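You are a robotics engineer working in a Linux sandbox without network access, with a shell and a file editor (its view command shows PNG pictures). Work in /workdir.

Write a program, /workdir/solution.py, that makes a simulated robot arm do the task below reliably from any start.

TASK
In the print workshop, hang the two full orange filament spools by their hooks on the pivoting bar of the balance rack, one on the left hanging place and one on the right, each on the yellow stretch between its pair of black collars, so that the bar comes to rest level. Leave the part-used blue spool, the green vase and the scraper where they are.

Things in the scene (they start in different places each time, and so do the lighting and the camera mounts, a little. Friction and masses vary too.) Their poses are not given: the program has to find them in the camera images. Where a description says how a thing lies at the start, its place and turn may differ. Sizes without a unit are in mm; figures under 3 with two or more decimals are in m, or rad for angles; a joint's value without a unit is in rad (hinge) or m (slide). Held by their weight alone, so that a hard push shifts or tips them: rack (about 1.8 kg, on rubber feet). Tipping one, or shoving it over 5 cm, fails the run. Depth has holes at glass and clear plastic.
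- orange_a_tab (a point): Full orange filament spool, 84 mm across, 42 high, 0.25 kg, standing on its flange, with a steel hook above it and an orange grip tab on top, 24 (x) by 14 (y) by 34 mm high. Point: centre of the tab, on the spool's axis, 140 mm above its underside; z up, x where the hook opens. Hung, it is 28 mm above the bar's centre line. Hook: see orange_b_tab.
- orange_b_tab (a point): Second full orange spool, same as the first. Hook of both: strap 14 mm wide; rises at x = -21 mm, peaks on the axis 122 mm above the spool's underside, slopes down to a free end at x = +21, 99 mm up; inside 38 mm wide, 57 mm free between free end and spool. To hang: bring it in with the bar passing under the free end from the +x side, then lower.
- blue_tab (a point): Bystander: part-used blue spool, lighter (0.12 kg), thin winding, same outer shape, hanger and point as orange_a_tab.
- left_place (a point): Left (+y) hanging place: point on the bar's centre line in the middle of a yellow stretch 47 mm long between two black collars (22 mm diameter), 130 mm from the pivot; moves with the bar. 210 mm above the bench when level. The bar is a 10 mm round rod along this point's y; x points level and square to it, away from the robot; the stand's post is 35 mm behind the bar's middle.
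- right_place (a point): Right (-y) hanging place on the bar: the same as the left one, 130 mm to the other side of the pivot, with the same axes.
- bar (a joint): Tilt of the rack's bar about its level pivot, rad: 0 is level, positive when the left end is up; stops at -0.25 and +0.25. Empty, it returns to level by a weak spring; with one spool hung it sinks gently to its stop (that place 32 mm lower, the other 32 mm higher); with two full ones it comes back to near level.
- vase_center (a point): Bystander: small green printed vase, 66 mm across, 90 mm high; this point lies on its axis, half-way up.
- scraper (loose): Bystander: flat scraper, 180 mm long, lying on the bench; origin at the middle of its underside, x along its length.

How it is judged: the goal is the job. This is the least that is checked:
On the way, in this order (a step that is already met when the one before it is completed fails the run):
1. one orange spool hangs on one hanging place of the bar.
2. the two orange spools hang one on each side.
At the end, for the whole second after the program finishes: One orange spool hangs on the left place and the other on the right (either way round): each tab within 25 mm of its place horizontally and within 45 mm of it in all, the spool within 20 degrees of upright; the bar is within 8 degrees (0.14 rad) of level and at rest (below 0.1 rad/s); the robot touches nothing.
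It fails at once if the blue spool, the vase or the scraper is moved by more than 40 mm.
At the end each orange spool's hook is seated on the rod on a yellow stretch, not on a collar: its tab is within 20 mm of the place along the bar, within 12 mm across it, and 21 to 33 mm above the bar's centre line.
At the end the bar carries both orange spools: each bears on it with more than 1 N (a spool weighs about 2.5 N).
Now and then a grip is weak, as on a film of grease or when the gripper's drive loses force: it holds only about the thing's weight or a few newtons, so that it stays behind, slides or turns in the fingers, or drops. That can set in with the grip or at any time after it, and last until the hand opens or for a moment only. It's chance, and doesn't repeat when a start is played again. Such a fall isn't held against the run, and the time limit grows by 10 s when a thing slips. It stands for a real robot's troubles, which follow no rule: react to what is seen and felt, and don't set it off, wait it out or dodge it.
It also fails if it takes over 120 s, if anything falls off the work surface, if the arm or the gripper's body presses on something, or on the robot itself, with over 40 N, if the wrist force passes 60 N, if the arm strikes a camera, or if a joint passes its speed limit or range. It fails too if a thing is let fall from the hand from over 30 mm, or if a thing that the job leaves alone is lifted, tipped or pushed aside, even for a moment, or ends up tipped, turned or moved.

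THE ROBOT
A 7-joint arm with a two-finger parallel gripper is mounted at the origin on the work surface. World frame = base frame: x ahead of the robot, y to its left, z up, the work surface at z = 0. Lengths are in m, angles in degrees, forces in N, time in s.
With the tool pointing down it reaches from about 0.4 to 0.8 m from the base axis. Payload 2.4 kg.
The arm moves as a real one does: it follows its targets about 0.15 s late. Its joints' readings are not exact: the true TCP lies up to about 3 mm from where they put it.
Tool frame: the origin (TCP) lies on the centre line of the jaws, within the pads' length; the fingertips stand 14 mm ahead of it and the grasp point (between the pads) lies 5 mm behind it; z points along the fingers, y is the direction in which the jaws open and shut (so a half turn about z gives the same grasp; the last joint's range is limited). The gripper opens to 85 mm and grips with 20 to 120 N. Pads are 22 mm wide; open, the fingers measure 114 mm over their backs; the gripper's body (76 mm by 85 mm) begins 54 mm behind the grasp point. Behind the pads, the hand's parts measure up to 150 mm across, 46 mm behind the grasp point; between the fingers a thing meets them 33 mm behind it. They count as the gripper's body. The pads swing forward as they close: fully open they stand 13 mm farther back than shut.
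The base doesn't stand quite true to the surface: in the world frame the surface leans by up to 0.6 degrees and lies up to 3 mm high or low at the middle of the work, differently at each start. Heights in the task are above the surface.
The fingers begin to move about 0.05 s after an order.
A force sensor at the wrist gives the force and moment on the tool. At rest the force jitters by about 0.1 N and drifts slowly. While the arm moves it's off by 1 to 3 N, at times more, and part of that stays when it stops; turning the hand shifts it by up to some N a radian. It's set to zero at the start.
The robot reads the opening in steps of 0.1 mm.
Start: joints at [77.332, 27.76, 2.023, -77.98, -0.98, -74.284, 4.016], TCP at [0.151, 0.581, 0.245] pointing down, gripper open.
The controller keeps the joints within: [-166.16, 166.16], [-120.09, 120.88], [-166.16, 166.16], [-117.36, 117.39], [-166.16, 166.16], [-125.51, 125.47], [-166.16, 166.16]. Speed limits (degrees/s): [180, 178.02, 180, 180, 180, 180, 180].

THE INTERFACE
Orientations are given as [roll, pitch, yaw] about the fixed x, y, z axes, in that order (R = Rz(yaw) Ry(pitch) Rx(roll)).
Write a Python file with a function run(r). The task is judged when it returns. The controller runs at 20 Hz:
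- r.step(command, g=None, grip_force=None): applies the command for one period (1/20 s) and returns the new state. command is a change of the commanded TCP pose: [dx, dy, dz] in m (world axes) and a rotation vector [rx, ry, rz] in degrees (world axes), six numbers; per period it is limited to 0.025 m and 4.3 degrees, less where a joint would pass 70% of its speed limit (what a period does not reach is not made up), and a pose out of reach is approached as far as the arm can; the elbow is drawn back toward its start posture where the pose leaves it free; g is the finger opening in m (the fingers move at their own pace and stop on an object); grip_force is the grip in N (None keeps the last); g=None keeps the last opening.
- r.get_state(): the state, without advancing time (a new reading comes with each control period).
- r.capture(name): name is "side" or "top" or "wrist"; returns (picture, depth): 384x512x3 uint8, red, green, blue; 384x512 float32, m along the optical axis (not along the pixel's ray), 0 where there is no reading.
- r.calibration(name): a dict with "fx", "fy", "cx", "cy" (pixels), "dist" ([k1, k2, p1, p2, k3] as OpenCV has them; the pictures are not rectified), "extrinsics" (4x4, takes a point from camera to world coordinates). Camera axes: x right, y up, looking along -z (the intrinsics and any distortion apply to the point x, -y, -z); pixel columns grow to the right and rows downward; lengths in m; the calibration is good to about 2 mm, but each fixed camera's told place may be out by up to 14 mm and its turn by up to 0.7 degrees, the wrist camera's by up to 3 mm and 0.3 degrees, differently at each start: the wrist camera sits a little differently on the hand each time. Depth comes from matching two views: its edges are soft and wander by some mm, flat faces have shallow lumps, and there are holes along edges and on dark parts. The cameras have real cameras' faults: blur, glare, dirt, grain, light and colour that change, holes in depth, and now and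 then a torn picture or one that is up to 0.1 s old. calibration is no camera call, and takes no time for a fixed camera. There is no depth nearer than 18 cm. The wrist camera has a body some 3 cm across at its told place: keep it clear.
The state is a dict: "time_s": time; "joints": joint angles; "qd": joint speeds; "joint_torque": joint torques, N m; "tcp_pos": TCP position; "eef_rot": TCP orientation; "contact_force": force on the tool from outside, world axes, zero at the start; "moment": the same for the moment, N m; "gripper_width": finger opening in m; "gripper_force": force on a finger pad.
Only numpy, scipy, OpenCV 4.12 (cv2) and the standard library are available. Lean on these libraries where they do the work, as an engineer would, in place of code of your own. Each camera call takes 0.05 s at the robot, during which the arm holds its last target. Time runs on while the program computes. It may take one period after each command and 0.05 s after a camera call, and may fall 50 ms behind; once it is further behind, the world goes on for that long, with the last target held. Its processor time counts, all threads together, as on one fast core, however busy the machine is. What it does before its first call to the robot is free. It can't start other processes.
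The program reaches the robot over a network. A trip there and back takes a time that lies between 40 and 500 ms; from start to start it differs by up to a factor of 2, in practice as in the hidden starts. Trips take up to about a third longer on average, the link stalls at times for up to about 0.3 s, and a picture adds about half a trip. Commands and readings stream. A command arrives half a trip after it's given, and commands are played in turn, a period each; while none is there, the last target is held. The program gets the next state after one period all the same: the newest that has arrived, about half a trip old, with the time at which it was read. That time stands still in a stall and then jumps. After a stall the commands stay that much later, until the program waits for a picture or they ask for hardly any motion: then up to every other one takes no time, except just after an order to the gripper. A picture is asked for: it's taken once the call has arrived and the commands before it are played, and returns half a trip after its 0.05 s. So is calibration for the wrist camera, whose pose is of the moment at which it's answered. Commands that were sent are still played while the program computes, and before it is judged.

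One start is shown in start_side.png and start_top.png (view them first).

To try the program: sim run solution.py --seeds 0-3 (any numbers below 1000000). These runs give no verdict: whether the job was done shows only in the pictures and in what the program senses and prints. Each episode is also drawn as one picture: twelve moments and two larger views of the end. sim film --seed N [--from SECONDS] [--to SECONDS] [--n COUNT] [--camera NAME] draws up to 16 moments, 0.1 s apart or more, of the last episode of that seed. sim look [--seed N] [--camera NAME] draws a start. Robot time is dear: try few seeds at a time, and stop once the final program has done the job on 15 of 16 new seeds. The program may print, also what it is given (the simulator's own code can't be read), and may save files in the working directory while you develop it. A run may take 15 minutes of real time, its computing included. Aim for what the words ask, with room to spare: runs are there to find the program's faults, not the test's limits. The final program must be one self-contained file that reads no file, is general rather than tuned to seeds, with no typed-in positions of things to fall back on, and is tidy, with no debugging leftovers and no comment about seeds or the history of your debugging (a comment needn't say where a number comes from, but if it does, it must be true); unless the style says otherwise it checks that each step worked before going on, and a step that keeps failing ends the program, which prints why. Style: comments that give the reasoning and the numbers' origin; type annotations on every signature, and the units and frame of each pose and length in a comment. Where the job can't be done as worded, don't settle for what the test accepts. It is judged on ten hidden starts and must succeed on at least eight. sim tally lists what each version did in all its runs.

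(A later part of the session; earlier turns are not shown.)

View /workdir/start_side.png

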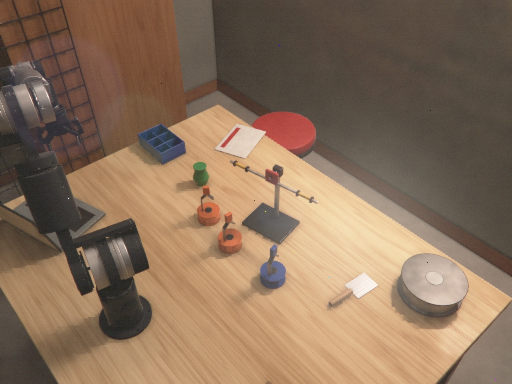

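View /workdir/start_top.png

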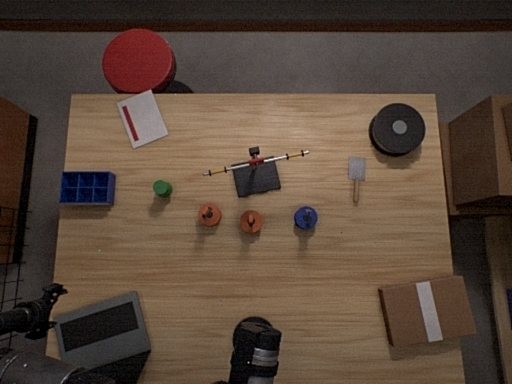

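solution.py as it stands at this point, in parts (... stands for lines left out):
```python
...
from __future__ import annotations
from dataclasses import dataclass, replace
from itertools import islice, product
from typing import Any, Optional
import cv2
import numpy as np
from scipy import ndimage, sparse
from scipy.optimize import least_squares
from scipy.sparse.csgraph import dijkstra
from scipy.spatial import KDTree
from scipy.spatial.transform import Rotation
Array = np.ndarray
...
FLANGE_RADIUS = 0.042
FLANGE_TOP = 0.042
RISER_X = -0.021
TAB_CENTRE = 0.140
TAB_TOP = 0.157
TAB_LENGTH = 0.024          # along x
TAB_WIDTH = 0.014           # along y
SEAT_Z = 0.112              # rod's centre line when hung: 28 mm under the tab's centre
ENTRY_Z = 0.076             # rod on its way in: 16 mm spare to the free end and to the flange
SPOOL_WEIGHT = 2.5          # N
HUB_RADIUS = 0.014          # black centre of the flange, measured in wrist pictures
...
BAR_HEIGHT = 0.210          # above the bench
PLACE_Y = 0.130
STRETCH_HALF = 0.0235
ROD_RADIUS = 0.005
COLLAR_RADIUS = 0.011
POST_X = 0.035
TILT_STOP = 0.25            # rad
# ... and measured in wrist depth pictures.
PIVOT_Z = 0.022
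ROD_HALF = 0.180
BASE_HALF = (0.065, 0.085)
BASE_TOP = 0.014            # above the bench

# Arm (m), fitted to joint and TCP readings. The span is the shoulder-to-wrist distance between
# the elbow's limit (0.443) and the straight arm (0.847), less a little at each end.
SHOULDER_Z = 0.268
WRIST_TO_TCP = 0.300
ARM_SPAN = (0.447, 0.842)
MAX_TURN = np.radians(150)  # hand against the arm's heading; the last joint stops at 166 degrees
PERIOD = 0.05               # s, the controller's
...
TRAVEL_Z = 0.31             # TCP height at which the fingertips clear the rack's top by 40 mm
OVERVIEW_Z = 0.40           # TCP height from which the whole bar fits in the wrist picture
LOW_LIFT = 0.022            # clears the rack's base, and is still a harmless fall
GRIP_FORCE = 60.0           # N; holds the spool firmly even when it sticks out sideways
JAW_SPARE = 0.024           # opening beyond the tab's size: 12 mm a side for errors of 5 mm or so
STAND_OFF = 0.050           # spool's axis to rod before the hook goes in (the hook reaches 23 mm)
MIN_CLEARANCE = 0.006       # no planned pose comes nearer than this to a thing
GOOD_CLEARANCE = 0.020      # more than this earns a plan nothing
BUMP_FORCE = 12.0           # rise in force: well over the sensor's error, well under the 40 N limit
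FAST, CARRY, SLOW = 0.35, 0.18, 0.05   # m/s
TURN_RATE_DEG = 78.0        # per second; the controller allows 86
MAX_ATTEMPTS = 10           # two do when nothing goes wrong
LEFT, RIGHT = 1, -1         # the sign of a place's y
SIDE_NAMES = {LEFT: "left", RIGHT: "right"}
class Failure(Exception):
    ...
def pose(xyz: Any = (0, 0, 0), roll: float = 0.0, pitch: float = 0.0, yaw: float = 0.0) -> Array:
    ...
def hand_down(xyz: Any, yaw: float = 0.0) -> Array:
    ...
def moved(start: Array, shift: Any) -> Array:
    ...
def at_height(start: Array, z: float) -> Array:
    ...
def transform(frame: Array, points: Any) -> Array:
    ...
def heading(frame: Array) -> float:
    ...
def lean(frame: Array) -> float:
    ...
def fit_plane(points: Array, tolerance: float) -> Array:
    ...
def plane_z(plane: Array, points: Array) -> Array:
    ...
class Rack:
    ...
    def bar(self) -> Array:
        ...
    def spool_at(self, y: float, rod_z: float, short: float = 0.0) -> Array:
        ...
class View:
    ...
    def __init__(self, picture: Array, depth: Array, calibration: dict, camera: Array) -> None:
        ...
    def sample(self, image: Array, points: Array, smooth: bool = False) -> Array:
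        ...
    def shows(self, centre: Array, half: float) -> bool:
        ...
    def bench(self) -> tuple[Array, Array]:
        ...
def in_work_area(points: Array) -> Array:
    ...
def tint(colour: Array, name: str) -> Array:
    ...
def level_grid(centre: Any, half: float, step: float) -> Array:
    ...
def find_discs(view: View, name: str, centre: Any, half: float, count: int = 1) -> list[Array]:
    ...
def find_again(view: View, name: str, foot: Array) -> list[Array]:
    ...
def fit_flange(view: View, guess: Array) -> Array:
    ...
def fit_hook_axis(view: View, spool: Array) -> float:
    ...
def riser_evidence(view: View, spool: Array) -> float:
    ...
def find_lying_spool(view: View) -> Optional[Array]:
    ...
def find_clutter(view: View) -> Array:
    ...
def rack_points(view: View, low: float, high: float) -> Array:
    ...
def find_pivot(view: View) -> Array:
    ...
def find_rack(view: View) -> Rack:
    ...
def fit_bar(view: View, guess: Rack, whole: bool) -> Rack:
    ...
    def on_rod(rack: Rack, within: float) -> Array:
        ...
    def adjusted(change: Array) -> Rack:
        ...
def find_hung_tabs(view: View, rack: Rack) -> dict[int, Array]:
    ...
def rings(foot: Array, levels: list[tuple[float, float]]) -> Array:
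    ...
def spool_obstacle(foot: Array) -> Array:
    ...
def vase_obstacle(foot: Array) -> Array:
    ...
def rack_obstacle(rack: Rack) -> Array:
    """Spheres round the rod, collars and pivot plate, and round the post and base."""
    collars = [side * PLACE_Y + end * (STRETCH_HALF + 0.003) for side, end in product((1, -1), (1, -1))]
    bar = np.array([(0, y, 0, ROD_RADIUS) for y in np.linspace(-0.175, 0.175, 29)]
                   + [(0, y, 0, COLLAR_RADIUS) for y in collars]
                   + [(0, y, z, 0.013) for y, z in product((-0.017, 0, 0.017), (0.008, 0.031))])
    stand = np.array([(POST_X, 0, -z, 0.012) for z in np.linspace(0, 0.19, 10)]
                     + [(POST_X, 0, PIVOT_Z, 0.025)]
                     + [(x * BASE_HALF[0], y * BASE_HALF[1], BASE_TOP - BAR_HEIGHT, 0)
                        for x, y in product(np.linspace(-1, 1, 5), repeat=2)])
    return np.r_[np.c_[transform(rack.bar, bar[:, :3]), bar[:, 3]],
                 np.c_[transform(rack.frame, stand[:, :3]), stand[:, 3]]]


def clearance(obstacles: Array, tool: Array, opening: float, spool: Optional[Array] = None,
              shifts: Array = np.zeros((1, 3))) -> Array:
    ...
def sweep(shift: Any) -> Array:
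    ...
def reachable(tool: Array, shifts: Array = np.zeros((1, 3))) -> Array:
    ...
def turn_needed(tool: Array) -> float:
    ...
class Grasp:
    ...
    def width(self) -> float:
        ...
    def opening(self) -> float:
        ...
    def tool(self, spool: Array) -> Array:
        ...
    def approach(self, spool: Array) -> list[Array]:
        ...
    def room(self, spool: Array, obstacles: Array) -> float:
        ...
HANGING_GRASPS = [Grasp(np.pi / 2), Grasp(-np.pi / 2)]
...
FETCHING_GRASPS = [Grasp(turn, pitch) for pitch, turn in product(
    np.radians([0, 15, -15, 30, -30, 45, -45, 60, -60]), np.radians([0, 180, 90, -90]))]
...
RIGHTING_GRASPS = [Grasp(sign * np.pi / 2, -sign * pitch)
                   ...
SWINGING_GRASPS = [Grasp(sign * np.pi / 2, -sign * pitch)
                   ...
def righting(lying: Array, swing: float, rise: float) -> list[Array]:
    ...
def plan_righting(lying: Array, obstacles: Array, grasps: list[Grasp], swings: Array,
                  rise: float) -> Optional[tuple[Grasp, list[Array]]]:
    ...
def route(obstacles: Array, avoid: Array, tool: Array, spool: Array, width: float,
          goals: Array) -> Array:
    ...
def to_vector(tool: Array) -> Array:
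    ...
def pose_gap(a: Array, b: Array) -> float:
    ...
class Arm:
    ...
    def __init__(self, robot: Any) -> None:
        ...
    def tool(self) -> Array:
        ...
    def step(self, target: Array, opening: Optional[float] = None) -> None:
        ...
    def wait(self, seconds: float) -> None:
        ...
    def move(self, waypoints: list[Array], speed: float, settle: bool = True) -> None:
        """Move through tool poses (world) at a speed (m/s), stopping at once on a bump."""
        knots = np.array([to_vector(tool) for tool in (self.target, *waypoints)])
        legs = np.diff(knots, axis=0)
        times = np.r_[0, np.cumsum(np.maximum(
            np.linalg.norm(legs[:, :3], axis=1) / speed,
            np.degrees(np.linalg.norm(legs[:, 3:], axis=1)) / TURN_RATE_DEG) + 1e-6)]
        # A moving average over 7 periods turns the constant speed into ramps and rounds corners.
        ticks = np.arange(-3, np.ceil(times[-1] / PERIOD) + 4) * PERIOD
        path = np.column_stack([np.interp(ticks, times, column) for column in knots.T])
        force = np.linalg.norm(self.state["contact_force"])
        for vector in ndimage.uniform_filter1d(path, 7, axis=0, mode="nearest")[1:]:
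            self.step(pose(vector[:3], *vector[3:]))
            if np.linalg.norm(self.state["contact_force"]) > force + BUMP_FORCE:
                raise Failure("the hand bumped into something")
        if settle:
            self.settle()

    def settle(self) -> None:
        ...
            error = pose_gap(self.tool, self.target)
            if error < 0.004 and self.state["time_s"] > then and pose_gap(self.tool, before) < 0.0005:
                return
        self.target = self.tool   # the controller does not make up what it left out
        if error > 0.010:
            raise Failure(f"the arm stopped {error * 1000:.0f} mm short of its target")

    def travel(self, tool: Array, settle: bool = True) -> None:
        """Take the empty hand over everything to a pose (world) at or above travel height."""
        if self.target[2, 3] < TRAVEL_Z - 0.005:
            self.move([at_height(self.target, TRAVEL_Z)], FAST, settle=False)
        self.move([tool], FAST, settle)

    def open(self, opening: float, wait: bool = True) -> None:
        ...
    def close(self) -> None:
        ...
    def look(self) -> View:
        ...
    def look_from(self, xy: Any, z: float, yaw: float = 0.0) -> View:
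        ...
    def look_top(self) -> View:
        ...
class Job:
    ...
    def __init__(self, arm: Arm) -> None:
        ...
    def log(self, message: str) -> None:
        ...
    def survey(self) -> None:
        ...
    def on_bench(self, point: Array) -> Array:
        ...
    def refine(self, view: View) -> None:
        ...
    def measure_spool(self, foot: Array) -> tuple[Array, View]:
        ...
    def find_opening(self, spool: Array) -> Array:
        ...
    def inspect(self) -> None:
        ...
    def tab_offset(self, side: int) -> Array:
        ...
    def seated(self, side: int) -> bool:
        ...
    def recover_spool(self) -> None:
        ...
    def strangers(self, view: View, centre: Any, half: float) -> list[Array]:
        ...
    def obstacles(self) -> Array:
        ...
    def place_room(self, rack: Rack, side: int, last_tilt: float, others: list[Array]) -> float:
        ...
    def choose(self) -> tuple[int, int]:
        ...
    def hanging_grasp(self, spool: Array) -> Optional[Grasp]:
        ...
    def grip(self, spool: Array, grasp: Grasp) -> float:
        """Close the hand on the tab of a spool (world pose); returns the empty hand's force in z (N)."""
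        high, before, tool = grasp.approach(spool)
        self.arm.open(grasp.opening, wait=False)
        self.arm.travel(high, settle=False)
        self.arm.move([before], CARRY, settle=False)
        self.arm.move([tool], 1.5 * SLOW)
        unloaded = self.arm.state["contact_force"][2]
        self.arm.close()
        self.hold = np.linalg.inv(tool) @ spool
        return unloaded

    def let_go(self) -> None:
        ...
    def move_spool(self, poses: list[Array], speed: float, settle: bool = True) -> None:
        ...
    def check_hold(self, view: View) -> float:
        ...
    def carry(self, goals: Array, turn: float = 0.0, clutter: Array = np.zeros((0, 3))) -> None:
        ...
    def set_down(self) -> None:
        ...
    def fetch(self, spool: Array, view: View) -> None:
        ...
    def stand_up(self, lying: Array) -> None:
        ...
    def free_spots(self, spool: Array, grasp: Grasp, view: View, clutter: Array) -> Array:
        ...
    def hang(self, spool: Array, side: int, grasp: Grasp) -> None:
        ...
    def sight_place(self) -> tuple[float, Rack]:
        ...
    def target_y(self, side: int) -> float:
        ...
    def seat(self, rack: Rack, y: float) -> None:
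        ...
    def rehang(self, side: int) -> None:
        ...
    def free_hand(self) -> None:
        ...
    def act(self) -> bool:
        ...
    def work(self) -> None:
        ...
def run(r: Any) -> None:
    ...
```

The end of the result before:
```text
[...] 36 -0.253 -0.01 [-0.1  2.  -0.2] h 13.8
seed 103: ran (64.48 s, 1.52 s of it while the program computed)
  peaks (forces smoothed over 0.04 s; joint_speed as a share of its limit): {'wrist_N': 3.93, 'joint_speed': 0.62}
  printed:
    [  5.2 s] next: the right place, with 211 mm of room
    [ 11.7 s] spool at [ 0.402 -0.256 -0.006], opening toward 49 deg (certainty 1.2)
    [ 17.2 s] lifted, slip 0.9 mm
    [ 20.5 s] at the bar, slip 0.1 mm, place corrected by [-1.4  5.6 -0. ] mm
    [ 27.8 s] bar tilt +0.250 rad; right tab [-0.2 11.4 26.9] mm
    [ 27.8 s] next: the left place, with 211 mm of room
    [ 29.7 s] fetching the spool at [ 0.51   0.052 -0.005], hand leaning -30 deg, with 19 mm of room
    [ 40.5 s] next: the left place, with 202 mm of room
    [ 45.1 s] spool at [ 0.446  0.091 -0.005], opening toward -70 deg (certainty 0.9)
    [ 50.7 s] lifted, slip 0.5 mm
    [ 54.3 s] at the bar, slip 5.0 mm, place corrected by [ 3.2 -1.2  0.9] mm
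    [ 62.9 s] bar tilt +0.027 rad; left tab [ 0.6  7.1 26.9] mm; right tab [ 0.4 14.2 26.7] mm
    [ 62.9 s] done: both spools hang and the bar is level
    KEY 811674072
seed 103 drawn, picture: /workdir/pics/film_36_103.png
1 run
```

```bash
cd /workdir; python3 - <<'E'
s=open('solution.py').read()
def rep(a,b,n=1):
    global s
    assert s.count(a)==n,(a,s.count(a))
    s=s.replace(a,b)
def between(a,b,new):
    global s
    i=s.index(a);j=s.index(b,i) if b else len(s);s=s[:i]+new+s[j:]
rep("PIVOT_Z = 0.022","PIVOT_Z = 0.018")
rep("(POST_X, 0, PIVOT_Z, 0.025)","(POST_X, 0, 0.022, 0.025)")
rep('''        times = np.r_[0, np.cumsum(np.maximum(
''','''        legs[:, 3:5] *= 1.7   # leaning the hand swings the whole arm, so it gets more time than turning
        times = np.r_[0, np.cumsum(np.maximum(
''')
between("        if settle:\n            self.settle()","    def travel(",'''        if settle and not self.settle():
            # The controller does not make up what it left out, so go the rest from where the arm is.
            self.target = self.tool
            self.move(waypoints[-1:], SLOW, settle=False)
            if not self.settle():
                self.target = self.tool
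                raise Failure("the arm does not reach its target")

    def settle(self) -> bool:
        """Wait until the late readings show the arm at rest on its target; False if 2 s do not do it."""
        for _ in range(40):
            before, then = self.tool, self.state["time_s"]
            self.step(self.target)
            if (pose_gap(self.tool, self.target) < 0.004 and self.state["time_s"] > then
                    and pose_gap(self.tool, before) < 0.0005):
                return True
        return False

''')
rep("        self.arm.travel(high, settle=False)","        self.arm.travel(high, settle=grasp.pitch != 0)   # a big swing is checked before going down")
open('solution.py','w').write(s)
E
awk 'length>110' solution.py; sed -n '/^class Arm/,/^class Job/p' solution.py; sim run solution.py --seeds 200-203
```

```text
class Arm:
    """Smooth, guarded motion over a slow link, and the cameras."""

    def __init__(self, robot: Any) -> None:
        self.robot = robot
        self.lens = robot.calibration("wrist")
        self.state = robot.get_state()
        self.target = self.tool   # the commanded pose (world): the sum of all steps sent
        self.mount = np.linalg.inv(self.tool) @ self.lens["extrinsics"]   # camera, tool frame
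        self.holding = False
        self.weakened = False          # whether the pads' force has sagged since the jaws closed
        self.trail: list[Array] = []   # commanded poses (world) since the jaws closed

    @property
    def tool(self) -> Array:
        """The tool pose (world) last reported."""
        return pose(self.state["tcp_pos"], *np.radians(self.state["eef_rot"]))

    def step(self, target: Array, opening: Optional[float] = None) -> None:
        """Command a tool pose (world) for one period, and keep watch on the grip."""
        turn = Rotation.from_matrix(target[:3, :3] @ self.target[:3, :3].T).as_rotvec(degrees=True)
        self.state = self.robot.step([*(target[:3, 3] - self.target[:3, 3]), *turn], opening, GRIP_FORCE)
        self.target = target
        if self.holding:
            self.trail.append(target)
            self.weakened |= self.state["gripper_force"] < GRIP_FORCE / 2
            if self.state["gripper_width"] < TAB_WIDTH / 2:
                self.holding = False
                raise Failure("the spool slipped out of the fingers")

    def wait(self, seconds: float) -> None:
        """Hold still."""
        for _ in range(round(seconds / PERIOD)):
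            self.step(self.target)

    def move(self, waypoints: list[Array], speed: float, settle: bool = True) -> None:
        """Move through tool poses (world) at a speed (m/s), stopping at once on a bump."""
        knots = np.array([to_vector(tool) for tool in (self.target, *waypoints)])
        legs = np.diff(knots, axis=0)
        legs[:, 3:5] *= 1.7   # leaning the hand swings the whole arm, so it gets more time than turning
        times = np.r_[0, np.cumsum(np.maximum(
            np.linalg.norm(legs[:, :3], axis=1) / speed,
            np.degrees(np.linalg.norm(legs[:, 3:], axis=1)) / TURN_RATE_DEG) + 1e-6)]
        # A moving average over 7 periods turns the constant speed into ramps and rounds corners.
        ticks = np.arange(-3, np.ceil(times[-1] / PERIOD) + 4) * PERIOD
        path = np.column_stack([np.interp(ticks, times, column) for column in knots.T])
        force = np.linalg.norm(self.state["contact_force"])
        for vector in ndimage.uniform_filter1d(path, 7, axis=0, mode="nearest")[1:]:
            self.step(pose(vector[:3], *vector[3:]))
            if np.linalg.norm(self.state["contact_force"]) > force + BUMP_FORCE:
                raise Failure("the hand bumped into something")
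        if settle and not self.settle():
            # The controller does not make up what it left out, so go the rest from where the arm is.
            self.target = self.tool
            self.move(waypoints[-1:], SLOW, settle=False)
            if not self.settle():
                self.target = self.tool
                raise Failure("the arm does not reach its target")

    def settle(self) -> bool:
        """Wait until the late readings show the arm at rest on its target; False if 2 s do not do it."""
        for _ in range(40):
            before, then = self.tool, self.state["time_s"]
            self.step(self.target)
            if (pose_gap(self.tool, self.target) < 0.004 and self.state["time_s"] > then
                    and pose_gap(self.tool, before) < 0.0005):
                return True
        return False

    def travel(self, tool: Array, settle: bool = True) -> None:
        """Take the empty hand over everything to a pose (world) at or above travel height."""
        if self.target[2, 3] < TRAVEL_Z - 0.005:
            self.move([at_height(self.target, TRAVEL_Z)], FAST, settle=False)
        self.move([tool], FAST, settle)

    def open(self, opening: float, wait: bool = True) -> None:
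        """Set the jaws to an opening (m), letting go of what they hold."""
        self.holding = False
        self.step(self.target, opening)
        for _ in range(50 if wait else 0):
            if abs(self.state["gripper_width"] - opening) < 0.004:
                return
            self.step(self.target)
        if wait:
            raise Failure("the jaws did not open")

    def close(self) -> None:
        """Close the jaws and check that they stop on a tab."""
        self.step(self.target, 0.0)
        steady = 0
        for _ in range(50):
            before = self.state
            self.step(self.target)
            width = self.state["gripper_width"]
            if self.state["time_s"] > before["time_s"]:   # in a stall the old reading repeats
                still = abs(width - before["gripper_width"]) < 0.0003 and width < 0.034
                steady = steady + 1 if still else 0
            if steady >= 3:
                break
        if not 0.010 < width < 0.031:   # the tab measures 14 mm to 28 mm, corner to corner
            raise Failure(f"the jaws closed to {width * 1000:.0f} mm, which is not the tab")
        self.holding, self.weakened, self.trail = True, False, [self.target]

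    def look(self) -> View:
        """A wrist picture; the arm must be at rest."""
        picture, depth = self.robot.capture("wrist")
        self.state = self.robot.get_state()
        return View(picture, depth, self.lens, self.tool @ self.mount)

    def look_from(self, xy: Any, z: float, yaw: float = 0.0) -> View:
        """A wrist picture with the camera over xy (world) and the TCP at height z (m)."""
        tool = hand_down((xy[0], xy[1], z), yaw) @ pose((-self.mount[0, 3], -self.mount[1, 3], 0))
        for _ in range(20):   # slide along the arm's heading until it is within reach
            if not reachable(tool)[0]:
                outward = np.r_[tool[:2, 3], 0] / np.linalg.norm(tool[:2, 3])
                tool = moved(tool, outward * (0.01 if np.linalg.norm(tool[:2, 3]) < 0.55 else -0.01))
        self.travel(tool)
        return self.look()

    def look_top(self) -> View:
        """A picture from the fixed top camera."""
        calibration = self.robot.calibration("top")
        return View(*self.robot.capture("top"), calibration, np.asarray(calibration["extrinsics"]))


# -------------------------------------------------------------------------------------- task

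class Job:
seed 200: ran (60.17 s, 1.4 s of it while the program computed)
  peaks (forces smoothed over 0.04 s; joint_speed as a share of its limit): {'wrist_N': 9.92, 'joint_speed': 0.47}
  printed:
    [  4.9 s] next: the right place, with 205 mm of room
    [  9.1 s] spool at [ 0.385 -0.201 -0.004], opening toward 90 deg (certainty 0.7)
    [ 14.4 s] lifted, slip 0.1 mm
    [ 18.1 s] at the bar, slip 0.3 mm, place corrected by [-2.   0.6  1.5] mm
    [ 25.8 s] bar tilt +0.250 rad; right tab [ 0.2 11.7 27. ] mm
    [ 25.8 s] next: the left place, with 209 mm of room
    [ 27.7 s] fetching the spool at [ 0.521  0.053 -0.004], hand leaning -15 deg, with 20 mm of room
    [ 37.9 s] next: the left place, with 212 mm of room
    [ 41.5 s] spool at [ 0.502  0.053 -0.003], opening toward 91 deg (certainty 0.9)
    [ 46.8 s] lifted, slip 0.6 mm
    [ 50.5 s] at the bar, slip 0.1 mm, place corrected by [ 0.2 -1.1  0.6] mm
    [ 58.7 s] bar tilt +0.031 rad; left tab [ 0.6 10.4 27. ] mm; right tab [ 1.3 15.  27. ] mm
    [ 58.7 s] done: both spools hang and the bar is level
seed 201: ran (65.83 s, 1.07 s of it while the program computed)
  peaks (forces smoothed over 0.04 s; joint_speed as a share of its limit): {'wrist_N': 9.78, 'joint_speed': 0.58}
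  printed:
    [  4.7 s] next: the right place, with 100 mm of room
    [ 12.1 s] spool at [ 0.341 -0.274 -0.006], opening toward 12 deg (certainty 1.3)
    [ 17.5 s] lifted, slip 1.7 mm
    [ 21.6 s] at the bar, slip 0.1 mm, place corrected by [-0.1  1.8 -0.2] mm
    [ 28.7 s] bar tilt +0.251 rad; right tab [-0.9  5.  26.3] mm
    [ 28.7 s] next: the left place, with 100 mm of room
    [ 33.2 s] spool at [ 0.425  0.223 -0.002], opening toward -33 deg (certainty 0.8)
    [ 38.5 s] lifted, slip 23.3 mm
    [ 38.5 s] trouble: the grip is weak, so the spool must be gripped anew
    [ 42.7 s] next: the left place, with 104 mm of room
    [ 46.6 s] spool at [ 0.426  0.224 -0.003], opening toward -32 deg (certainty 0.7)
    [ 52.5 s] lifted, slip 0.6 mm
    [ 56.2 s] at the bar, slip 0.1 mm, place corrected by [-0.5 -0.4  0.7] mm
    [ 64.4 s] bar tilt +0.008 rad; left tab [ 1.1  4.5 26.4] mm; right tab [ 0.6  9.6 27. ] mm
    [ 64.4 s] done: both spools hang and the bar is level
seed 202: ran (50.56 s, 0.91 s of it while the program computed)
  peaks (forces smoothed over 0.04 s; joint_speed as a share of its limit): {'wrist_N': 9.11, 'joint_speed': 0.44}
  printed:
    [  5.3 s] next: the left place, with 141 mm of room
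    [  9.0 s] spool at [ 0.541 -0.047 -0.003], opening toward -84 deg (certainty 1.0)
    [ 14.6 s] lifted, slip 1.3 mm
    [ 18.2 s] at the bar, slip 4.7 mm, place corrected by [ 1.  -2.7  0.3] mm
    [ 25.7 s] bar tilt -0.249 rad; left tab [ 0.   9.7 26.6] mm
    [ 25.7 s] next: the right place, with 367 mm of room
    [ 31.6 s] spool at [ 0.554 -0.203 -0.004], opening toward 86 deg (certainty 1.3)
    [ 37.1 s] lifted, slip 1.9 mm
    [ 40.7 s] at the bar, slip 0.1 mm, place corrected by [ 1.8  3.9 -0.3] mm
    [ 49.1 s] bar tilt -0.032 rad; left tab [ 1.2 13.9 26.4] mm; right tab [ 0.6  5.3 27. ] mm
    [ 49.1 s] done: both spools hang and the bar is level
seed 203: ran (52.52 s, 1.03 s of it while the program computed)
  peaks (forces smoothed over 0.04 s; joint_speed as a share of its limit): {'wrist_N': 13.25, 'joint_speed': 0.47}
  printed:
    [  5.3 s] next: the right place, with 56 mm of room
    [  9.7 s] spool at [ 0.391 -0.202  0.003], opening toward 126 deg (certainty 1.0)
    [ 15.3 s] lifted, slip 2.3 mm
    [ 19.7 s] at the bar, slip 0.2 mm, place corrected by [-2.4  1.7 -1.1] mm
    [ 27.4 s] bar tilt +0.245 rad; right tab [ 0.2 -4.  26.4] mm
    [ 27.4 s] next: the left place, with 56 mm of room
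    [ 32.7 s] spool at [0.561 0.237 0.001], opening toward 17 deg (certainty 1.0)
    [ 38.3 s] lifted, slip 2.2 mm
    [ 42.2 s] at the bar, slip 0.1 mm, place corrected by [ 0.1  1.2 -0.2] mm
    [ 51.0 s] bar tilt +0.006 rad; left tab [ 0.3 -3.4 26. ] mm; right tab [ 0.6 -0.8 26.8] mm
    [ 51.0 s] done: both spools hang and the bar is level
seed 200 drawn, picture: /workdir/pics/film_40_200.png
seed 201 drawn, picture: /workdir/pics/film_40_201.png
seed 202 drawn, picture: /workdir/pics/film_40_202.png
seed 203 drawn, picture: /workdir/pics/film_40_203.png
4 run
```

```bash
cd /workdir; sim run solution.py --seeds 204-209 | grep -vE "next:|spool at \[.*certainty (0.[5-9]|1)|lifted, slip [0-2]\.|drawn"
```

```text
seed 204: ran (65.02 s, 1.52 s of it while the program computed)
  peaks (forces smoothed over 0.04 s; joint_speed as a share of its limit): {'wrist_N': 7.88, 'joint_speed': 0.47}
  printed:
    [ 18.9 s] at the bar, slip 0.1 mm, place corrected by [-0.2 -1.6 -0.2] mm
    [ 26.2 s] bar tilt +0.253 rad; right tab [ 0.7  6.7 26.5] mm
    [ 28.5 s] fetching the spool at [0.484 0.246 0.   ], hand leaning 15 deg, with 20 mm of room
    [ 55.0 s] at the bar, slip 0.0 mm, place corrected by [ 1.3 -0.6  0.8] mm
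    [ 63.5 s] bar tilt +0.029 rad; left tab [ 0.7  7.9 27.1] mm; right tab [ 0.3 11.5 26.6] mm
    [ 63.5 s] done: both spools hang and the bar is level
seed 205: ran (48.33 s, 0.79 s of it while the program computed)
  peaks (forces smoothed over 0.04 s; joint_speed as a share of its limit): {'wrist_N': 8.94, 'joint_speed': 0.48}
  printed:
    [ 18.3 s] at the bar, slip 0.1 mm, place corrected by [-3.9  1.2 -0.7] mm
    [ 25.9 s] bar tilt +0.250 rad; right tab [ 0.8  1.2 26.5] mm
    [ 38.8 s] at the bar, slip 0.1 mm, place corrected by [-1.2 -2.3  0.6] mm
    [ 46.9 s] bar tilt +0.025 rad; left tab [ 1.1  4.6 26.8] mm; right tab [ 0.8  5.1 26.7] mm
    [ 46.9 s] done: both spools hang and the bar is level
seed 206: ran (51.65 s, 0.97 s of it while the program computed)
  peaks (forces smoothed over 0.04 s; joint_speed as a share of its limit): {'wrist_N': 9.28, 'joint_speed': 0.47}
  printed:
    [ 19.5 s] at the bar, slip 0.1 mm, place corrected by [-2.5  1.  -0.8] mm
    [ 26.6 s] bar tilt +0.247 rad; right tab [-0.3  3.5 26.7] mm
    [ 41.6 s] at the bar, slip 0.1 mm, place corrected by [-0.7  1.1  0.2] mm
    [ 50.2 s] bar tilt +0.024 rad; left tab [ 0.4  6.5 26.7] mm; right tab [ 1.2  8.7 26.4] mm
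    [ 50.2 s] done: both spools hang and the bar is level
seed 207: ran (70.94 s, 1.51 s of it while the program computed)
  peaks (forces smoothed over 0.04 s; joint_speed as a share of its limit): {'wrist_N': 9.99, 'joint_speed': 0.49}
  printed:
    [ 13.8 s] lifted, slip 23.3 mm
    [ 13.8 s] trouble: the grip is weak, so the spool must be gripped anew
    [ 29.1 s] at the bar, slip 0.0 mm, place corrected by [-1.4 -2.2  0.1] mm
    [ 36.5 s] bar tilt +0.256 rad; right tab [ 0.8  8.9 26.7] mm
    [ 38.7 s] fetching the spool at [0.413 0.199 0.003], hand leaning 0 deg, with 7 mm of room
    [ 60.6 s] at the bar, slip 0.1 mm, place corrected by [ 0.3 -3.5  1. ] mm
    [ 69.5 s] bar tilt +0.052 rad; left tab [ 0.5 12.5 26.9] mm; right tab [ 0.6 12.  26.7] mm
    [ 69.5 s] done: both spools hang and the bar is level
seed 208: ran (55.08 s, 0.78 s of it while the program computed)
  peaks (forces smoothed over 0.04 s; joint_speed as a share of its limit): {'wrist_N': 3.54, 'joint_speed': 0.48}
  printed:
    [ 20.3 s] at the bar, slip 0.1 mm, place corrected by [-4.   2.   0.4] mm
    [ 27.9 s] bar tilt -0.247 rad; left tab [-0.  10.5 26.6] mm
    [ 44.4 s] at the bar, slip 0.1 mm, place corrected by [-3.4  1.7  0.5] mm
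    [ 53.5 s] bar tilt -0.021 rad; left tab [ 0.8 15.3 26.7] mm; right tab [ 0.5  7.8 27. ] mm
    [ 53.5 s] done: both spools hang and the bar is level
seed 209: ran (54.07 s, 0.91 s of it while the program computed)
  peaks (forces smoothed over 0.04 s; joint_speed as a share of its limit): {'wrist_N': 4.19, 'joint_speed': 0.6}
  printed:
    [ 20.3 s] at the bar, slip 0.2 mm, place corrected by [-0.2 -0.9  0.6] mm
    [ 27.9 s] bar tilt +0.248 rad; right tab [ 4.8  5.2 25.2] mm
    [ 43.1 s] at the bar, slip 0.2 mm, place corrected by [ 0.6 -0.4  0.9] mm
    [ 52.5 s] bar tilt -0.009 rad; left tab [ 0.5  9.4 27.1] mm; right tab [ 0.5 12.4 26.7] mm
    [ 52.5 s] done: both spools hang and the bar is level
6 run
```

```bash
cd /workdir; sim film --seed 207 --from 39 --to 50 --n 12 --camera wrist; sim run solution.py --seeds 210-215 | grep -vE "spool at \[.*certainty (0.[5-9]|1)|lifted, slip [0-2]\.|with [0-9]{3} mm"
```

```text
picture: /workdir/pics/part_2_207.png
seed 210: ran (54.08 s, 0.98 s of it while the program computed)
  peaks (forces smoothed over 0.04 s; joint_speed as a share of its limit): {'wrist_N': 6.88, 'joint_speed': 0.47}
  printed:
    [ 19.4 s] at the bar, slip 0.0 mm, place corrected by [ 2.6  0.8 -0.6] mm
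    [ 27.0 s] bar tilt -0.252 rad; left tab [ 0.2  0.8 26.2] mm
    [ 43.5 s] at the bar, slip 0.1 mm, place corrected by [ 2.4  0.4 -0.4] mm
    [ 52.5 s] bar tilt -0.008 rad; left tab [ 1.1  5.7 26.2] mm; right tab [ 0.   3.6 26.5] mm
    [ 52.5 s] done: both spools hang and the bar is level
seed 211: ran (54.49 s, 0.96 s of it while the program computed)
  peaks (forces smoothed over 0.04 s; joint_speed as a share of its limit): {'wrist_N': 10.16, 'joint_speed': 0.48}
  printed:
    [  5.5 s] next: the left place, with 88 mm of room
    [ 20.4 s] at the bar, slip 0.1 mm, place corrected by [-1.3  0.7  0.9] mm
    [ 28.2 s] bar tilt -0.249 rad; left tab [ 1.1  3.3 27.3] mm
    [ 28.2 s] next: the right place, with 89 mm of room
    [ 43.5 s] at the bar, slip 0.1 mm, place corrected by [-0.9  2.7  0.3] mm
    [ 53.0 s] bar tilt +0.024 rad; left tab [ 0.4  5.8 26.9] mm; right tab [ 0.5  4.6 26.8] mm
    [ 53.0 s] done: both spools hang and the bar is level
seed 212: ran (55.49 s, 1.02 s of it while the program computed)
  peaks (forces smoothed over 0.04 s; joint_speed as a share of its limit): {'wrist_N': 4.42, 'joint_speed': 0.47}
  printed:
    [  5.6 s] next: the left place, with 90 mm of room
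    [ 20.6 s] at the bar, slip 0.1 mm, place corrected by [ 4.9  2.7 -0.3] mm
    [ 28.1 s] bar tilt -0.252 rad; left tab [-0.5  9.1 26.6] mm
    [ 28.1 s] next: the right place, with 90 mm of room
    [ 45.0 s] at the bar, slip 0.1 mm, place corrected by [ 0.7 -5.1  0.5] mm
    [ 54.0 s] bar tilt -0.040 rad; left tab [ 0.4 13.2 27.1] mm; right tab [ 0.5 10.9 26.5] mm
    [ 54.0 s] done: both spools hang and the bar is level
seed 213: ran (49.37 s, 1.02 s of it while the program computed)
  peaks (forces smoothed over 0.04 s; joint_speed as a share of its limit): {'wrist_N': 12.97, 'joint_speed': 0.46}
  printed:
    [  5.0 s] next: the left place, with 92 mm of room
    [ 18.4 s] at the bar, slip 0.1 mm, place corrected by [ 0.3 -0.2  0.1] mm
    [ 25.7 s] bar tilt -0.248 rad; left tab [ 0.7  7.1 26.4] mm
    [ 25.7 s] next: the right place, with 92 mm of room
    [ 39.2 s] at the bar, slip 0.1 mm, place corrected by [ 1.2  0.3 -0.3] mm
    [ 47.9 s] bar tilt +0.022 rad; left tab [ 0.3 10.9 26.3] mm; right tab [-2.9  8.2 25.8] mm
    [ 47.9 s] done: both spools hang and the bar is level
seed 214: ran (51.96 s, 0.88 s of it while the program computed)
  peaks (forces smoothed over 0.04 s; joint_speed as a share of its limit): {'wrist_N': 7.8, 'joint_speed': 0.45}
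  printed:
    [ 20.4 s] at the bar, slip 0.4 mm, place corrected by [1.1 1.8 0.4] mm
    [ 27.9 s] bar tilt +0.254 rad; right tab [ 0.4  4.1 27. ] mm
    [ 41.5 s] at the bar, slip 0.5 mm, place corrected by [1.2 1.4 1.6] mm
    [ 50.4 s] bar tilt +0.019 rad; left tab [ 0.5  5.9 27.2] mm; right tab [-0.2  7.3 26.8] mm
    [ 50.4 s] done: both spools hang and the bar is level
seed 215: ran (54.48 s, 0.88 s of it while the program computed)
  peaks (forces smoothed over 0.04 s; joint_speed as a share of its limit): {'wrist_N': 9.56, 'joint_speed': 0.47}
  printed:
    [  5.1 s] next: the right place, with 93 mm of room
    [ 22.0 s] at the bar, slip 0.0 mm, place corrected by [-1.4  1.5  0.6] mm
    [ 29.5 s] bar tilt +0.249 rad; right tab [ 0.8 10.2 27. ] mm
    [ 43.8 s] at the bar, slip 0.2 mm, place corrected by [0.6 0.3 0. ] mm
    [ 53.0 s] bar tilt +0.036 rad; left tab [ 1.3  7.3 26.5] mm; right tab [ 0.2 13.6 26.9] mm
    [ 53.0 s] done: both spools hang and the bar is level
seed 210 drawn, picture: /workdir/pics/film_52_210.png
seed 211 drawn, picture: /workdir/pics/film_52_211.png
seed 212 drawn, picture: /workdir/pics/film_52_212.png
seed 213 drawn, picture: /workdir/pics/film_52_213.png
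seed 214 drawn, picture: /workdir/pics/film_52_214.png
seed 215 drawn, picture: /workdir/pics/film_52_215.png
6 run
```

```bash
cd /workdir; python3 -c "
import cv2,numpy as np,glob
T=[]
for s in range(200,216):
    im=cv2.imread(glob.glob(f'pics/film_*_{s}.png')[-1])
    x=np.hstack([im[0:225,0:300],im[450:675,900:1200],cv2.resize(im[675:,:600],(300,225),interpolation=cv2.INTER_AREA)]); cv2.putText(x,str(s),(250,20),0,.6,(255,255,255),2);T.append(x)
cv2.imwrite('m.png',np.vstack([np.hstack(T[i:i+2]) for i in range(0,16,2)]))"; sim tally solution.py; python3 - <<'E'
import ast
t=ast.parse(open('/workdir/solution.py').read())
for n in ast.walk(t):
    if isinstance(n,ast.FunctionDef) and (n.returns is None or any(a.annotation is None and a.arg!='self' for a in n.args.args)): print('unannotated',n.name)
import re
s=open('/workdir/solution.py').read()
print([w for w in set(re.findall(r'^([A-Z_]+) =',s,re.M))|set(re.findall(r'def (\w+)',s)) if len(re.findall(r'\b'+w+r'\b',s))<2])
E
```

View /workdir/m.png

View /workdir/pics/part_2_207.png

```text
versions 1-1: 1 runs
version 2, ex1.py: 3 runs, on seeds 1-3; peak wrist force 2 N, highest fall 0 mm, largest shift of a thing to be left alone 0 mm
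version 3, snap.py: 12 runs, on seeds 11-12,15-16,21,26-27,30,32,36,38-39; peak wrist force 0 N, highest fall 0 mm, largest shift of a thing to be left alone 0 mm
version 4, dev.py: 1 runs, on seeds 1; peak wrist force 12 N, highest fall 1 mm, largest shift of a thing to be left alone 0 mm
version 5, dev.py: 4 runs, on seeds 2-3,27,36; peak wrist force 14 N, highest fall 1 mm, largest shift of a thing to be left alone 0 mm
version 6, dev.py: 3 runs, on seeds 12,16,21; peak wrist force 12 N, highest fall 110 mm, largest shift of a thing to be left alone 0 mm
version 7, dev.py: 1 runs, on seeds 30; peak wrist force 13 N, highest fall 8 mm, largest shift of a thing to be left alone 0 mm
version 8, dev.py: 3 runs, on seeds 10,17,25; peak wrist force 13 N, highest fall 8 mm, largest shift of a thing to be left alone 0 mm
version 9, dev.py: 1 runs, on seeds 13; peak wrist force 9 N, highest fall 0 mm, largest shift of a thing to be left alone 0 mm
version 10, dev.py: 2 runs, on seeds 25; peak wrist force 14 N, highest fall 5 mm, largest shift of a thing to be left alone 0 mm
version 11, solution.py: 4 runs, on seeds 100-103; peak wrist force 13 N, highest fall 7 mm, largest shift of a thing to be left alone 0 mm
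version 12, dev.py: 1 runs, on seeds 103; peak wrist force 4 N, highest fall 1 mm, largest shift of a thing to be left alone 0 mm
version 13, solution.py as it stands: 16 runs, on seeds 200-215; peak wrist force 13 N, highest fall 1 mm, largest shift of a thing to be left alone 0 mm
['run']
```

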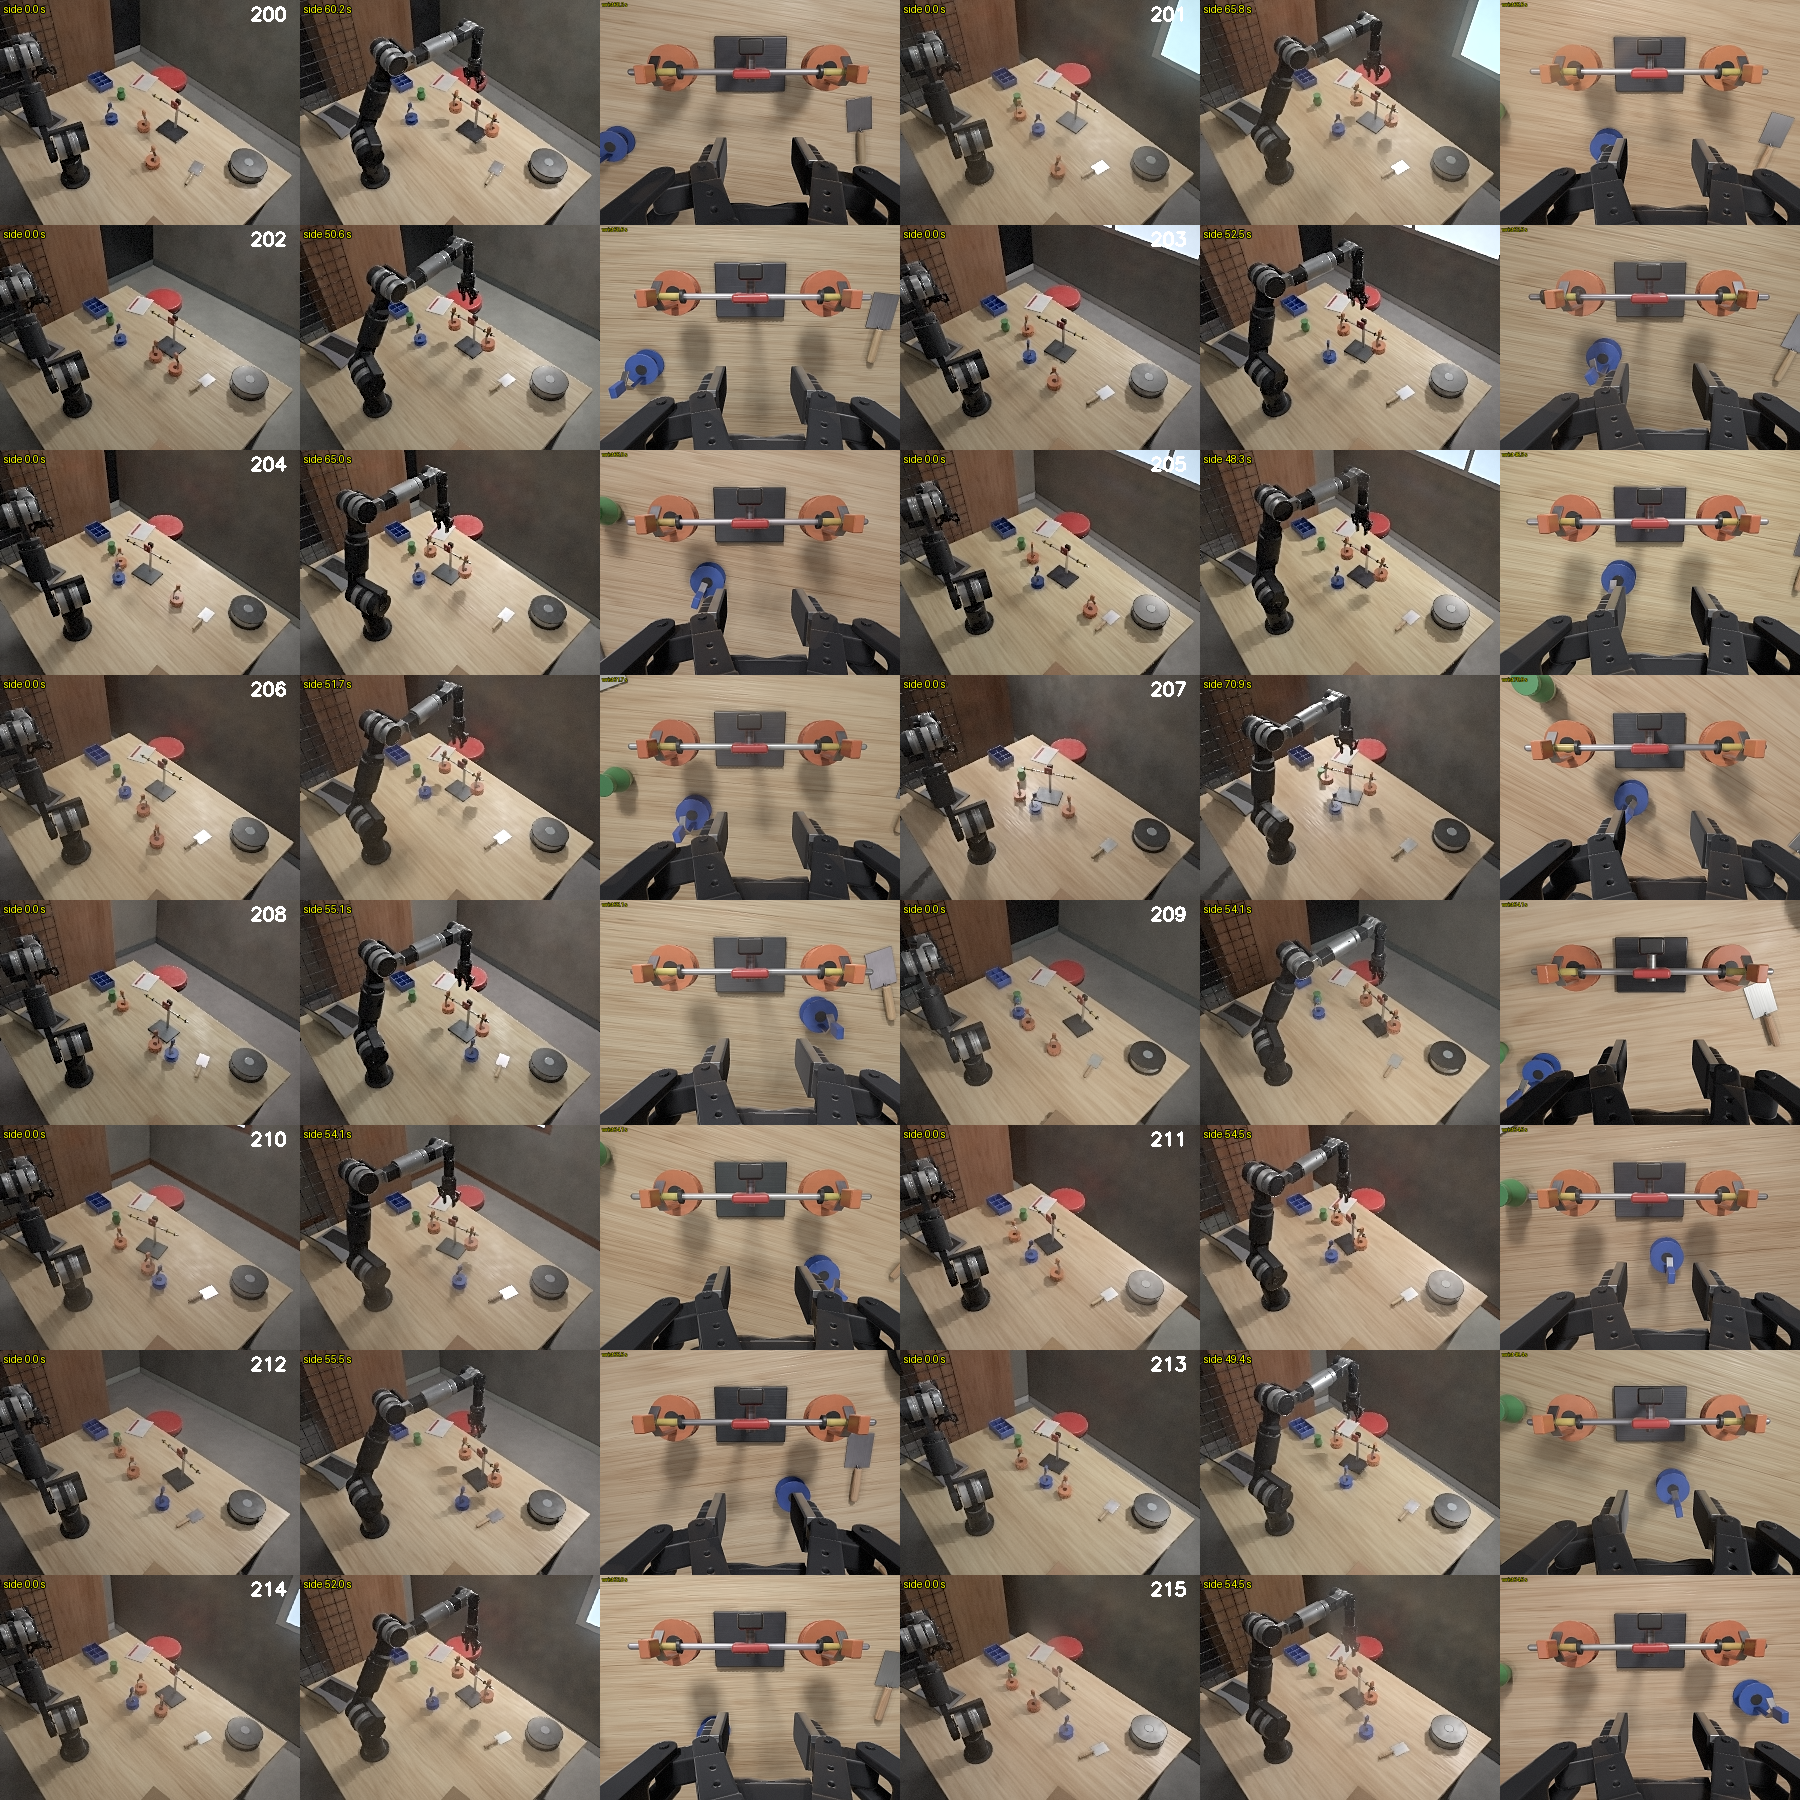

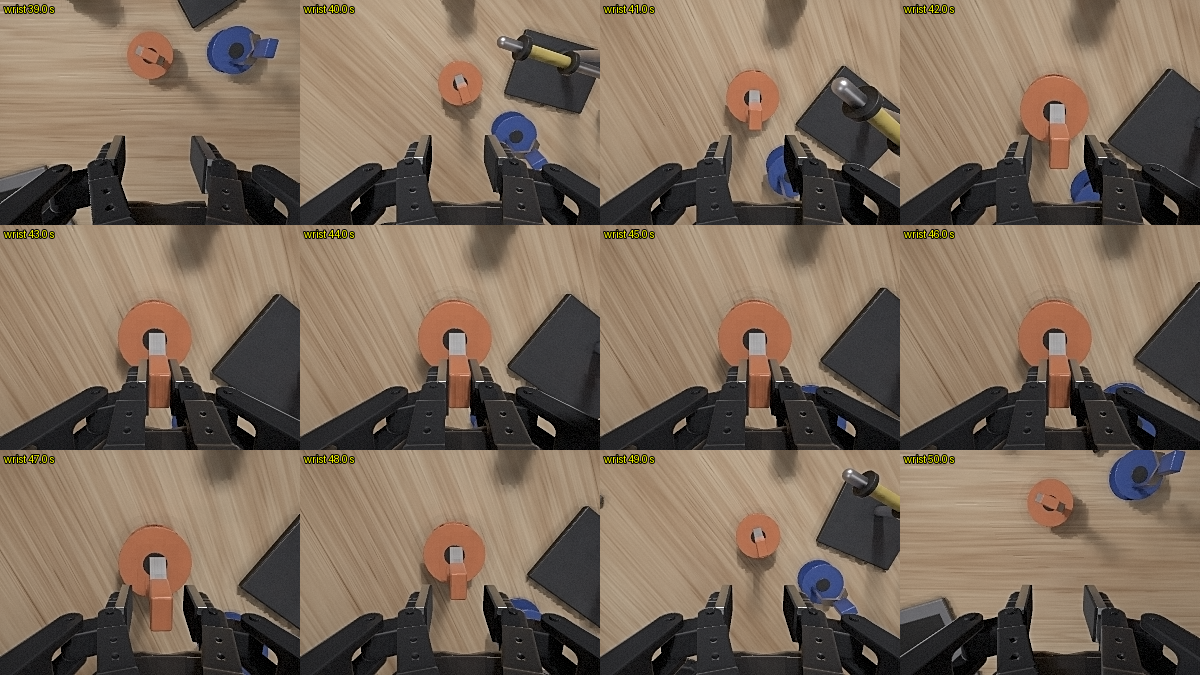

